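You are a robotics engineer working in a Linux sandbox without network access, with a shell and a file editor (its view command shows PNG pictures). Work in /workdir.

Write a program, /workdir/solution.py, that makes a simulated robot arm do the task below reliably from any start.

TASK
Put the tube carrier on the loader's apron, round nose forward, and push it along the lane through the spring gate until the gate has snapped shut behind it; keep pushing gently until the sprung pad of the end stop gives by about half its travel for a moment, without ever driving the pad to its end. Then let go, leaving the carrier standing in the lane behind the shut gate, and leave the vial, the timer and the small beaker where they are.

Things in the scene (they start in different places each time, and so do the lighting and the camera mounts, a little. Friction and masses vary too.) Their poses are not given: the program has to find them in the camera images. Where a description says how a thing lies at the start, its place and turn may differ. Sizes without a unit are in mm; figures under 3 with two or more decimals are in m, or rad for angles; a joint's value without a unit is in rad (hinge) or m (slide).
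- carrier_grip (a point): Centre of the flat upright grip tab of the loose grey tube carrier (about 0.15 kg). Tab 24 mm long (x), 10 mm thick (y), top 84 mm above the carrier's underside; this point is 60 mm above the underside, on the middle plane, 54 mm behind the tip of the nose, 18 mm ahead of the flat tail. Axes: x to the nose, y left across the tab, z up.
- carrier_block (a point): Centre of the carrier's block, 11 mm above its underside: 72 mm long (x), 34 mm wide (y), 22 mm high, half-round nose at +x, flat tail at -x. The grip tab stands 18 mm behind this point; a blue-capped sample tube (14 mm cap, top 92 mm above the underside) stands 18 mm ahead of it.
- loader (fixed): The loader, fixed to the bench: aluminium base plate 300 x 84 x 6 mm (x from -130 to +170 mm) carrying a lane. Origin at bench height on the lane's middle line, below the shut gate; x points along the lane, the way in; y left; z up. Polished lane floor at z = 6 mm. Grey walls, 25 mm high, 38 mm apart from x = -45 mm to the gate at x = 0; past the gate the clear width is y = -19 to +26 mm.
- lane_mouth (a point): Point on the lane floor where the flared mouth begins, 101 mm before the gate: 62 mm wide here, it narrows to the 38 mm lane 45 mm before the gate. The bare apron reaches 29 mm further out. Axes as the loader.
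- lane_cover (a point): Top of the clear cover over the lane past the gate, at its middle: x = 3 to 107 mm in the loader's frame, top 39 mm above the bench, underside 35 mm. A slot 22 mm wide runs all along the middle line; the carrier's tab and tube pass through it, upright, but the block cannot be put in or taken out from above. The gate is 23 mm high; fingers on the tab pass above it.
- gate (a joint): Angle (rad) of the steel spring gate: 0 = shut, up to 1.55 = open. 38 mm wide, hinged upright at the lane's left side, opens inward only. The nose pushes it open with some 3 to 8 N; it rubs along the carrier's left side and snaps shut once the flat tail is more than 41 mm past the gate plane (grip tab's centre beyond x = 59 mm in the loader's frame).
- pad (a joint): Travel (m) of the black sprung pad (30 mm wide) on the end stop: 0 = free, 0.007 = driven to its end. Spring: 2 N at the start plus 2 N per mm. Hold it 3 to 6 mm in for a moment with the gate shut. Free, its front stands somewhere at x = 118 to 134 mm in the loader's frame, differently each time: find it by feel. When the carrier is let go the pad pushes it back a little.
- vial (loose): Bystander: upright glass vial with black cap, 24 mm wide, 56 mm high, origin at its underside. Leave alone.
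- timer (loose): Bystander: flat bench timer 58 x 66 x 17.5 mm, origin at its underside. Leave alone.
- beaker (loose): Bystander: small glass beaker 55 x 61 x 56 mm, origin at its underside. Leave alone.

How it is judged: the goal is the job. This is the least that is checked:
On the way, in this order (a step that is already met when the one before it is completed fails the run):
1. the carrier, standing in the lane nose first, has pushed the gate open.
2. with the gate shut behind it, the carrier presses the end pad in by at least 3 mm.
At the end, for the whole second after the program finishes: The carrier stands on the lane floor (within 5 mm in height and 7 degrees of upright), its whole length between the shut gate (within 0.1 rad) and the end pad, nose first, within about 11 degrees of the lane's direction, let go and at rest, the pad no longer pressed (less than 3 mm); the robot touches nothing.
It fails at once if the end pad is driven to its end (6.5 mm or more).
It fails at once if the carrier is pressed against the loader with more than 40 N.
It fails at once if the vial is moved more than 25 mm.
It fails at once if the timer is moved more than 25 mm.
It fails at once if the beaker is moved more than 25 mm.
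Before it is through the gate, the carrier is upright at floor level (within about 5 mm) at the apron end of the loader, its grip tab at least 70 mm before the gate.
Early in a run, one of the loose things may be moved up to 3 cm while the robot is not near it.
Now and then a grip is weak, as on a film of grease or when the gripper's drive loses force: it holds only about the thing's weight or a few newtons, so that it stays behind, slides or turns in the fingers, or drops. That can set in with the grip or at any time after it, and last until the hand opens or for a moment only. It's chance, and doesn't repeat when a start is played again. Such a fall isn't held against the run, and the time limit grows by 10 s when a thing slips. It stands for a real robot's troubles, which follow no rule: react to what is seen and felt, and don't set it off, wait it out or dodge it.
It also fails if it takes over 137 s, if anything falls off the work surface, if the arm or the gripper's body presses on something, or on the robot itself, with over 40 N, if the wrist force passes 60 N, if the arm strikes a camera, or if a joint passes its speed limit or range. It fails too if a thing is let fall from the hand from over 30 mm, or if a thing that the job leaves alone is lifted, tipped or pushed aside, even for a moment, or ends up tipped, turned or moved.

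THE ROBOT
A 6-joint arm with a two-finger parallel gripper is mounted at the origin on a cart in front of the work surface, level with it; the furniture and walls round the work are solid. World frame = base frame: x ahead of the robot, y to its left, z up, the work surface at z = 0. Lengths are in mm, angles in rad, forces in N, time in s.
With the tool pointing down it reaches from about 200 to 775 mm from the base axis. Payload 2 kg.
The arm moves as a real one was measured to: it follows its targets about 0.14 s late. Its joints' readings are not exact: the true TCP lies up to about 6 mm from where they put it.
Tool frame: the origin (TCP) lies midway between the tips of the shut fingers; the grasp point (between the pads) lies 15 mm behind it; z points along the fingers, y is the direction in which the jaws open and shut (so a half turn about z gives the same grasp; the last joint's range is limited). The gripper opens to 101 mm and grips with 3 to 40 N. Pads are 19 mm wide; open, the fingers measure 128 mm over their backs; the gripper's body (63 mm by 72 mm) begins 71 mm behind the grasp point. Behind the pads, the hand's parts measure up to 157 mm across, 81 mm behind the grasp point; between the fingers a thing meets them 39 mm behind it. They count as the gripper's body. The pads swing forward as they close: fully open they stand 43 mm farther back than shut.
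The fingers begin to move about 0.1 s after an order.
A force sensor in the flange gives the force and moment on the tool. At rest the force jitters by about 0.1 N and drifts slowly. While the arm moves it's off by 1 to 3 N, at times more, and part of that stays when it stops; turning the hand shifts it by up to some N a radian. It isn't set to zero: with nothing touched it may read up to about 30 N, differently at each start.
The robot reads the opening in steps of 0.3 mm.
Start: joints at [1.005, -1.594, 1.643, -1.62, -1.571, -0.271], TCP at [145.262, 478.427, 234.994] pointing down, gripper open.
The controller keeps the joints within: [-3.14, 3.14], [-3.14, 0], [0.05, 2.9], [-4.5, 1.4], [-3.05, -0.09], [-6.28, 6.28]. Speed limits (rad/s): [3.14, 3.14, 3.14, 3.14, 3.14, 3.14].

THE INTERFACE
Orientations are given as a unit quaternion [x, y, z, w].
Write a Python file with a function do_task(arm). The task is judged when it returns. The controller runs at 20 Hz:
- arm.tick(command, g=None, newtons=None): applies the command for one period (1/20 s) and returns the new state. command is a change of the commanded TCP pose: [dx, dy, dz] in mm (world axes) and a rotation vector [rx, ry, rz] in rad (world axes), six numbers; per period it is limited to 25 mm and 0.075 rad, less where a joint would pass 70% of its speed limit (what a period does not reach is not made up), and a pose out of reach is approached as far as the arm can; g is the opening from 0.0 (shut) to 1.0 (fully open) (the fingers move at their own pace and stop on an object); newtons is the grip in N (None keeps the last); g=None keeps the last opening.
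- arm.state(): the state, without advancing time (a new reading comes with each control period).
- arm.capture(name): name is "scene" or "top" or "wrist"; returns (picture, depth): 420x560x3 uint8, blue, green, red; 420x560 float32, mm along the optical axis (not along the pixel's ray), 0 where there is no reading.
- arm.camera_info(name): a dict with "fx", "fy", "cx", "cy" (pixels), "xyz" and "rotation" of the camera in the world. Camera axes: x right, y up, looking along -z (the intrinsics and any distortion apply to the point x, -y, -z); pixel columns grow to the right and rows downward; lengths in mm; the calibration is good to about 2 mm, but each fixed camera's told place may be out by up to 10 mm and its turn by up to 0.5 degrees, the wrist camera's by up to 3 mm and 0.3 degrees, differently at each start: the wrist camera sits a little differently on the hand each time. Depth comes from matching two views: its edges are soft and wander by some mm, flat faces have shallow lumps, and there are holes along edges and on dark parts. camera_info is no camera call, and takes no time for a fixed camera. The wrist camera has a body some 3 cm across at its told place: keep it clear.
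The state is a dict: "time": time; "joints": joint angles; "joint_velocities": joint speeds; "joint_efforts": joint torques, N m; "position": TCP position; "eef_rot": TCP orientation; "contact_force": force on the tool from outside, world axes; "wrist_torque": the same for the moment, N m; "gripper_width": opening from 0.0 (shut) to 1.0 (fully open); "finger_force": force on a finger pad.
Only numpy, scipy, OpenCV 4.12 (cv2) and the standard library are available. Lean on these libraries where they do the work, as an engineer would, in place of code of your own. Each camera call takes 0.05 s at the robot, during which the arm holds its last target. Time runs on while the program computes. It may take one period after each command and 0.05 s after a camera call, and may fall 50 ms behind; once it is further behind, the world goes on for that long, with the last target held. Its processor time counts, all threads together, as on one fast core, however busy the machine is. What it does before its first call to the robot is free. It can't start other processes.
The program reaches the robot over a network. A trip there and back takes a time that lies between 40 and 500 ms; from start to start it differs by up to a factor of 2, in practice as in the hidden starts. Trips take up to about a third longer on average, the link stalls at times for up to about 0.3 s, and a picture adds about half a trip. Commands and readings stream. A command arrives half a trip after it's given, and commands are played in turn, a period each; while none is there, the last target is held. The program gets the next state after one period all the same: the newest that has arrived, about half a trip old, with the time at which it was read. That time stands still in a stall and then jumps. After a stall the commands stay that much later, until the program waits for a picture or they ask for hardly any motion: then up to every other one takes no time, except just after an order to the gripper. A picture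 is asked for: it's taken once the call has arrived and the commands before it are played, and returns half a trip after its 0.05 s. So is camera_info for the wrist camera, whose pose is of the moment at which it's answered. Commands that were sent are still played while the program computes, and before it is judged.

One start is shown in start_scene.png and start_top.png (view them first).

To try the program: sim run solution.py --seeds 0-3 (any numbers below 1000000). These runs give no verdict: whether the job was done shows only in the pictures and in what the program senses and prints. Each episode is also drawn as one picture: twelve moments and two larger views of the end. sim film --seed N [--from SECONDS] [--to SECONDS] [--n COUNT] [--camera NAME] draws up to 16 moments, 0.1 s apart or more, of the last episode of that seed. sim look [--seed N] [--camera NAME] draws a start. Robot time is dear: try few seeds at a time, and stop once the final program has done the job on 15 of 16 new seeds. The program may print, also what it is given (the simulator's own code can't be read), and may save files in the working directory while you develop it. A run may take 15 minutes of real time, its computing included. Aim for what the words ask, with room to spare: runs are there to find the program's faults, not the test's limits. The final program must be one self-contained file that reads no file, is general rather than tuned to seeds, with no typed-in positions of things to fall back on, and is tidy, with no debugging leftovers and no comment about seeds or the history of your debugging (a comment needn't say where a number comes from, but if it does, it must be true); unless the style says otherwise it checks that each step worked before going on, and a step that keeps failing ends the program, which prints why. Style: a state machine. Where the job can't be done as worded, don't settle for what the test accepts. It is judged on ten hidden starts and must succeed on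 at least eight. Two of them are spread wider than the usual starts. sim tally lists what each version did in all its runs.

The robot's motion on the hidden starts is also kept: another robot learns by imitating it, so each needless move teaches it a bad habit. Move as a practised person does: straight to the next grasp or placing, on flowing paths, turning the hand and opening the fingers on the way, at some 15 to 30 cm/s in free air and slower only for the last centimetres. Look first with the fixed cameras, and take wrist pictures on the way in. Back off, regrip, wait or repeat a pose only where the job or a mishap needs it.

View /workdir/start_scene.png

View /workdir/start_top.png

```bash
cd /workdir; ls -la; sim --help; sim run --help; sim look --help; sim film --help; nproc; python3 -V
```

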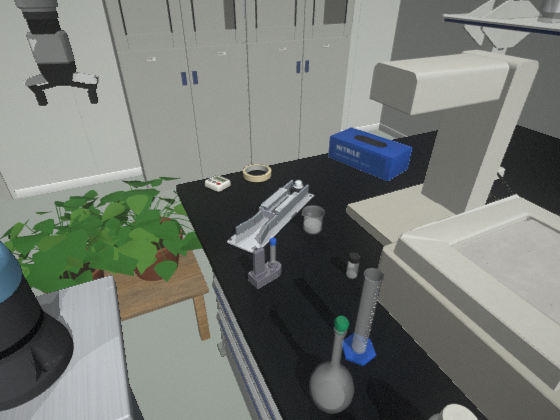

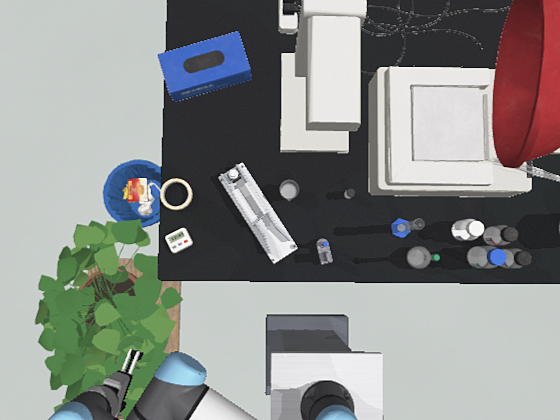

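```text
total 700
drwxr-xr-x  3 agent agent   4096 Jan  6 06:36 .
drwxr-xr-x 23 root  root    4096 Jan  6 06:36 ..
drwxr-xr-x  2 agent agent   4096 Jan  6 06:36 pics
-rw-r--r--  1 agent agent 372869 Jan  1  1970 start_scene.png
-rw-r--r--  1 agent agent 325918 Jan  1  1970 start_top.png
usage: sim [-h] {run,look,film,tally} ...

positional arguments:
  {run,look,film,tally}

options:
  -h, --help            show this help message and exit
usage: sim run [-h] [--seeds SEEDS] [--film] program

positional arguments:
  program

options:
  -h, --help     show this help message and exit
  --seeds SEEDS
  --film
usage: sim look [-h] [--seed SEED] [--camera CAMERA]

options:
  -h, --help       show this help message and exit
  --seed SEED
  --camera CAMERA
usage: sim film [-h] [--seed SEED] [--from START] [--to STOP] [--n N]
                [--camera CAMERA]

options:
  -h, --help       show this help message and exit
  --seed SEED
  --from START
  --to STOP
  --n N
  --camera CAMERA
4
Python 3.13.15
```

```bash
cd /workdir; mkdir -p d; cat > probe.py <<'E'
import numpy as np, pickle, time, os, glob
def do_task(arm):
    s=arm.state(); print(s)
    out={'state':s}
    for n in ('top','scene','wrist'):
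        i=arm.camera_info(n); p,d=arm.capture(n); out[n]=(p,d,i); print(n,i,arm.state()['time'])
    k=len(glob.glob('d/p*.pkl'))
    pickle.dump(out,open('d/p%02d.pkl'%k,'wb'))
E
time sim run probe.py --seeds 0-7; ls pics d; python3 -c "import matplotlib"; pip list 2>/dev/null
```

```text
seed 0: ran (3.88 s)
  peaks (forces smoothed over 0.04 s; joint_speed as a share of its limit): {'wrist_N': 0.03, 'joint_speed': 0.0}
  printed:
    {'time': 0.0, 'joints': array([ 1.0047  , -1.5939  ,  1.643412, -1.6203  , -1.5708  , -0.27132 ]), 'joint_velocities': array([ 4.57951006e-04, -1.34468277e-04, -4.78759262e-04, -5.62067954e-04,
           -1.18679393e-04, -5.46867410e-05]), 'joint_efforts': array([ 3.24137246e-02, -2.15946609e+01, -2.24844050e+01, -2.42572389e+00,
           -1.60420849e-02,  1.60168319e-02]), 'position': array([145.2598343 , 478.42328883, 234.98796909]), 'eef_rot': array([ 8.03282588e-01,  5.95598089e-01, -3.22813895e-06,  3.20719600e-06]), 'contact_force': array([  5.79042137,  10.95366486, -18.33619116]), 'wrist_torque': array([ 0.28352989, -0.34680503, -0.1170564 ]), 'finger_force': 0.0, 'gripper_width': 1.0006051587301585}
    top {'fx': 478.91773385355395, 'fy': 478.91773385355395, 'cx': 280.071573076305, 'cy': 211.7429635942793, 'xyz': array([ 430.72584552,  166.68726112, 1377.53003601]), 'rotation': array([-0.03084559,  0.03182172,  0.7064508 , -0.70637327])} 0.5167
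    scene {'fx': 350.9215134973544, 'fy': 350.9215134973544, 'cx': 277.67462038650046, 'cy': 209.37644436287363, 'xyz': array([ 237.37927065, -511.04451667,  525.2168579 ]), 'rotation': array([ 0.46947052, -0.08937282, -0.19490811,  0.85651664])} 1.2417
    wrist {'fx': 347.6634188315688, 'fy': 347.6634188315688, 'cx': 285.291527551655, 'cy': 213.24590821341374, 'xyz': array([168.19854772, 570.98849645, 409.09919448]), 'rotation': array([-0.20891906,  0.03111377, -0.14331694,  0.96687384])} 2.3583
seed 1: ran (3.67 s)
  peaks (forces smoothed over 0.04 s; joint_speed as a share of its limit): {'wrist_N': 0.03, 'joint_speed': 0.0}
  printed:
    {'time': 0.0, 'joints': array([ 1.0047  , -1.5939  ,  1.6434  , -1.6203  , -1.5708  , -0.271296]), 'joint_velocities': array([-6.61585736e-05,  2.34992424e-04, -3.66975724e-04, -2.78177791e-04,
            1.33975397e-03,  6.06619188e-04]), 'joint_efforts': array([  0.04109426, -21.64715208, -22.46459303,  -2.41977921,
             0.02819198,   0.03728176]), 'position': array([145.26210558, 478.42686296, 234.99386732]), 'eef_rot': array([8.03289735e-01, 5.95588450e-01, 2.37298882e-06, 1.05600280e-06]), 'contact_force': array([  1.58268891, -10.56759528,  -4.73161145]), 'wrist_torque': array([-0.11538842,  0.03929166, -0.11792641]), 'finger_force': 0.0, 'gripper_width': 1.0006051587301585}
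    top {'fx': 478.91773385355395, 'fy': 478.91773385355395, 'cx': 280.071573076305, 'cy': 211.7429635942793, 'xyz': array([ 425.55497008,  157.50660387, 1369.87030473]), 'rotation': array([-0.02160809,  0.02394242,  0.71343865, -0.6999751 ])} 0.425
    scene {'fx': 350.9215134973544, 'fy': 350.9215134973544, 'cx': 277.67462038650046, 'cy': 209.37644436287363, 'xyz': array([ 255.28083441, -491.49129   ,  524.05515795]), 'rotation': array([ 0.46680419, -0.10256327, -0.19072163,  0.85743798])} 1.125
    wrist {'fx': 347.6634188315688, 'fy': 347.6634188315688, 'cx': 285.291527551655, 'cy': 213.24590821341374, 'xyz': array([168.20062511, 570.98826784, 409.10252336]), 'rotation': array([-0.20891912,  0.03111379, -0.14331694,  0.96687382])} 2.15
seed 2: ran (4.05 s)
  peaks (forces smoothed over 0.04 s; joint_speed as a share of its limit): {'wrist_N': 0.03, 'joint_speed': 0.0}
  printed:
    {'time': 0.0, 'joints': array([ 1.004712, -1.5939  ,  1.6434  , -1.6203  , -1.570812, -0.271296]), 'joint_velocities': array([-1.60672069e-04, -2.38205622e-04,  7.62190936e-04,  2.68196185e-05,
            9.72513909e-04, -6.11978561e-04]), 'joint_efforts': array([ 3.25575267e-02, -2.16824372e+01, -2.24859693e+01, -2.42652189e+00,
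           -1.24098750e-02, -2.88295535e-02]), 'position': array([145.25974213, 478.42645969, 234.99386736]), 'eef_rot': array([8.03286161e-01, 5.95593270e-01, 4.52426070e-06, 6.65706494e-06]), 'contact_force': array([ -0.43450409,  -3.9240185 , -15.76892861]), 'wrist_torque': array([ 0.12466975,  0.21983369, -0.05734039]), 'finger_force': 0.0, 'gripper_width': 1.0006051587301585}
    top {'fx': 478.91773385355395, 'fy': 478.91773385355395, 'cx': 280.071573076305, 'cy': 211.7429635942793, 'xyz': array([ 415.33346173,  148.06911534, 1403.2082746 ]), 'rotation': array([-0.03280287,  0.02914454,  0.71703908, -0.69565043])} 0.5
    scene {'fx': 350.9215134973544, 'fy': 350.9215134973544, 'cx': 277.67462038650046, 'cy': 209.37644436287363, 'xyz': array([ 231.43252652, -508.12156944,  529.84315264]), 'rotation': array([ 0.46234321, -0.10120385, -0.1849974 ,  0.86126215])} 1.2083
    wrist {'fx': 347.6634188315688, 'fy': 347.6634188315688, 'cx': 285.291527551655, 'cy': 213.24590821341374, 'xyz': array([168.20101758, 570.98561419, 409.10635163]), 'rotation': array([-0.20891909,  0.03111376, -0.14331698,  0.96687382])} 2.525
seed 3: ran (3.18 s)
  peaks (forces smoothed over 0.04 s; joint_speed as a share of its limit): {'wrist_N': 0.03, 'joint_speed': 0.0}
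  printed:
    {'time': 0.0, 'joints': array([ 1.0047  , -1.5939  ,  1.6434  , -1.6203  , -1.570788, -0.271296]), 'joint_velocities': array([-0.00028549,  0.00048007,  0.00036317,  0.00017769,  0.00036355,
           -0.000434  ]), 'joint_efforts': array([-9.45795814e-04, -2.17417197e+01, -2.24949874e+01, -2.38161278e+00,
            6.47959637e-03, -5.73543281e-03]), 'position': array([145.25872791, 478.42900938, 234.99386733]), 'eef_rot': array([ 8.03289735e-01,  5.95588450e-01,  2.21756889e-07, -4.54508648e-06]), 'contact_force': array([5.20823897, 0.07210412, 0.66812304]), 'wrist_torque': array([ 0.00132319, -0.06896435, -0.03326094]), 'finger_force': 0.0, 'gripper_width': 1.0006051587301585}
    top {'fx': 478.91773385355395, 'fy': 478.91773385355395, 'cx': 280.071573076305, 'cy': 211.7429635942793, 'xyz': array([ 430.11833305,  147.89201202, 1397.28134416]), 'rotation': array([-0.02572261,  0.02516752,  0.71101079, -0.70225964])} 0.375
    scene {'fx': 350.9215134973544, 'fy': 350.9215134973544, 'cx': 277.67462038650046, 'cy': 209.37644436287363, 'xyz': array([ 242.28704345, -495.5420655 ,  534.39672003]), 'rotation': array([ 0.46657257, -0.10341955, -0.16571121,  0.86264374])} 0.9083
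    wrist {'fx': 347.6634188315688, 'fy': 347.6634188315688, 'cx': 285.291527551655, 'cy': 213.24590821341374, 'xyz': array([168.19893115, 570.98698157, 409.10165633]), 'rotation': array([-0.20891905,  0.03111374, -0.14331686,  0.96687385])} 1.725
seed 4: ran (3.83 s)
  peaks (forces smoothed over 0.04 s; joint_speed as a share of its limit): {'wrist_N': 0.03, 'joint_speed': 0.0}
  printed:
    {'time': 0.0, 'joints': array([ 1.0047  , -1.5939  ,  1.6434  , -1.620288, -1.5708  , -0.271296]), 'joint_velocities': array([-3.87969205e-06,  2.80860347e-04,  6.46511243e-05, -5.84939434e-04,
            1.63464918e-04,  1.25598184e-04]), 'joint_efforts': array([ 2.55765353e-02, -2.17134957e+01, -2.24951667e+01, -2.41064773e+00,
           -4.82087202e-02, -2.18999976e-02]), 'position': array([145.25995915, 478.4234853 , 234.99266733]), 'eef_rot': array([ 8.03289735e-01,  5.95588450e-01, -3.22810046e-06,  3.20723473e-06]), 'contact_force': array([-13.06765489,  -1.17759459,  -3.90411644]), 'wrist_torque': array([ 0.00896796,  0.40905032, -0.1445355 ]), 'finger_force': 0.0, 'gripper_width': 1.0006051587301585}
    top {'fx': 478.91773385355395, 'fy': 478.91773385355395, 'cx': 280.071573076305, 'cy': 211.7429635942793, 'xyz': array([ 428.56532729,  155.13258257, 1364.71978336]), 'rotation': array([-0.02975369,  0.03449154,  0.71871808, -0.69380788])} 0.4917
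    scene {'fx': 350.9215134973544, 'fy': 350.9215134973544, 'cx': 277.67462038650046, 'cy': 209.37644436287363, 'xyz': array([ 248.34778032, -485.94483037,  549.2890402 ]), 'rotation': array([ 0.44873439, -0.09862017, -0.18919212,  0.86782363])} 1.1833
    wrist {'fx': 347.6634188315688, 'fy': 347.6634188315688, 'cx': 285.291527551655, 'cy': 213.24590821341374, 'xyz': array([168.20155792, 570.98938789, 409.10253383]), 'rotation': array([-0.2089191 ,  0.03111377, -0.14331693,  0.96687383])} 2.3083
seed 5: ran (4.22 s)
  peaks (forces smoothed over 0.04 s; joint_speed as a share of its limit): {'wrist_N': 0.03, 'joint_speed': 0.0}
  printed:
    {'time': 0.0, 'joints': array([ 1.0047  , -1.5939  ,  1.6434  , -1.620312, -1.5708  , -0.271308]), 'joint_velocities': array([ 2.84899204e-04,  9.01265267e-04, -8.92724191e-05, -9.23091326e-04,
            7.46862611e-04, -6.66032625e-05]), 'joint_efforts': array([ 2.95360254e-02, -2.17868614e+01, -2.25352608e+01, -2.39219781e+00,
           -5.89524209e-02,  1.86412285e-02]), 'position': array([145.26425199, 478.43024061, 234.99506736]), 'eef_rot': array([ 8.03286161e-01,  5.95593270e-01,  7.97408468e-06, -1.09518128e-06]), 'contact_force': array([  2.43353915, -12.85713268,  -2.54036463]), 'wrist_torque': array([-0.76099405, -0.24978797,  0.5293451 ]), 'finger_force': 0.0, 'gripper_width': 1.0006051587301585}
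    top {'fx': 478.91773385355395, 'fy': 478.91773385355395, 'cx': 280.071573076305, 'cy': 211.7429635942793, 'xyz': array([ 404.24110681,  154.59236796, 1395.90324444]), 'rotation': array([-0.03339777,  0.03560751,  0.7141395 , -0.69829898])} 0.4917
    scene {'fx': 350.9215134973544, 'fy': 350.9215134973544, 'cx': 277.67462038650046, 'cy': 209.37644436287363, 'xyz': array([ 246.19081062, -480.8562164 ,  524.81967764]), 'rotation': array([ 0.47465604, -0.10448082, -0.20065831,  0.85060075])} 1.3167
    wrist {'fx': 347.6634188315688, 'fy': 347.6634188315688, 'cx': 285.291527551655, 'cy': 213.24590821341374, 'xyz': array([168.19948779, 570.98550058, 409.10426472]), 'rotation': array([-0.2089191 ,  0.03111374, -0.14331692,  0.96687383])} 2.65
seed 6: ran (4.35 s)
  peaks (forces smoothed over 0.04 s; joint_speed as a share of its limit): {'wrist_N': 0.03, 'joint_speed': 0.0}
  printed:
    {'time': 0.0, 'joints': array([ 1.004688, -1.5939  ,  1.6434  , -1.6203  , -1.570812, -0.271296]), 'joint_velocities': array([-0.00033077,  0.00075483,  0.00033606, -0.00064478,  0.00027047,
            0.00018214]), 'joint_efforts': array([ 1.31291152e-02, -2.17177207e+01, -2.24886178e+01, -2.37313509e+00,
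            2.58997911e-02,  1.79045937e-02]), 'position': array([145.27122432, 478.42297332, 234.99386736]), 'eef_rot': array([8.03293308e-01, 5.95583630e-01, 4.52418081e-06, 6.65711923e-06]), 'contact_force': array([-5.64532227, 14.63229944,  1.61432931]), 'wrist_torque': array([0.38030911, 0.12788541, 0.13171973]), 'finger_force': 0.0, 'gripper_width': 1.0006051587301585}
    top {'fx': 478.91773385355395, 'fy': 478.91773385355395, 'cx': 280.071573076305, 'cy': 211.7429635942793, 'xyz': array([ 410.25241522,  136.8672157 , 1399.66264875]), 'rotation': array([ 0.03046847, -0.02931922, -0.6974482 ,  0.71538665])} 0.575
    scene {'fx': 350.9215134973544, 'fy': 350.9215134973544, 'cx': 277.67462038650046, 'cy': 209.37644436287363, 'xyz': array([ 256.04703437, -479.8031385 ,  549.99765084]), 'rotation': array([ 0.46220096, -0.09518467, -0.19336225,  0.86018672])} 1.4167
    wrist {'fx': 347.6634188315688, 'fy': 347.6634188315688, 'cx': 285.291527551655, 'cy': 213.24590821341374, 'xyz': array([168.20013168, 570.98794727, 409.10227298]), 'rotation': array([-0.20891905,  0.03111375, -0.14331691,  0.96687384])} 2.7917
seed 7: ran (3.56 s)
  peaks (forces smoothed over 0.04 s; joint_speed as a share of its limit): {'wrist_N': 0.03, 'joint_speed': 0.0}
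  printed:
    {'time': 0.0, 'joints': array([ 1.0047  , -1.5939  ,  1.6434  , -1.620312, -1.5708  , -0.271308]), 'joint_velocities': array([-0.00022327,  0.00013002,  0.00032027, -0.00017838,  0.00114172,
           -0.00049279]), 'joint_efforts': array([  0.02453713, -21.67258911, -22.52106299,  -2.33495997,
            -0.04308204,  -0.05566349]), 'position': array([145.26425199, 478.43024061, 234.99506736]), 'eef_rot': array([ 8.03286161e-01,  5.95593270e-01,  7.97408468e-06, -1.09518128e-06]), 'contact_force': array([  3.08617534, -10.26603649,   1.11589458]), 'wrist_torque': array([-0.21840865, -0.06707378,  0.01274413]), 'finger_force': 0.0, 'gripper_width': 1.0006051587301585}
    top {'fx': 478.91773385355395, 'fy': 478.91773385355395, 'cx': 280.071573076305, 'cy': 211.7429635942793, 'xyz': array([ 425.86931349,  164.31823342, 1367.62714   ]), 'rotation': array([-0.0169319 ,  0.03582332,  0.71114908, -0.70192378])} 0.4
    scene {'fx': 350.9215134973544, 'fy': 350.9215134973544, 'cx': 277.67462038650046, 'cy': 209.37644436287363, 'xyz': array([ 222.37847029, -501.07356021,  519.65436592]), 'rotation': array([ 0.47744452, -0.10867881, -0.2088187 ,  0.84654025])} 0.9833
    wrist {'fx': 347.6634188315688, 'fy': 347.6634188315688, 'cx': 285.291527551655, 'cy': 213.24590821341374, 'xyz': array([168.20283766, 570.98862744, 409.10540419]), 'rotation': array([-0.20891908,  0.03111381, -0.14331696,  0.96687383])} 2.0833
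8 run
d:
p00.pkl
p01.pkl
p02.pkl
p03.pkl
p04.pkl
p05.pkl
p06.pkl
p07.pkl

pics:

real	0m10.155s
user	0m0.018s
sys	0m0.005s
Traceback (most recent call last):
  File "<string>", line 1, in <module>
    import matplotlib
ModuleNotFoundError: No module named 'matplotlib'
```

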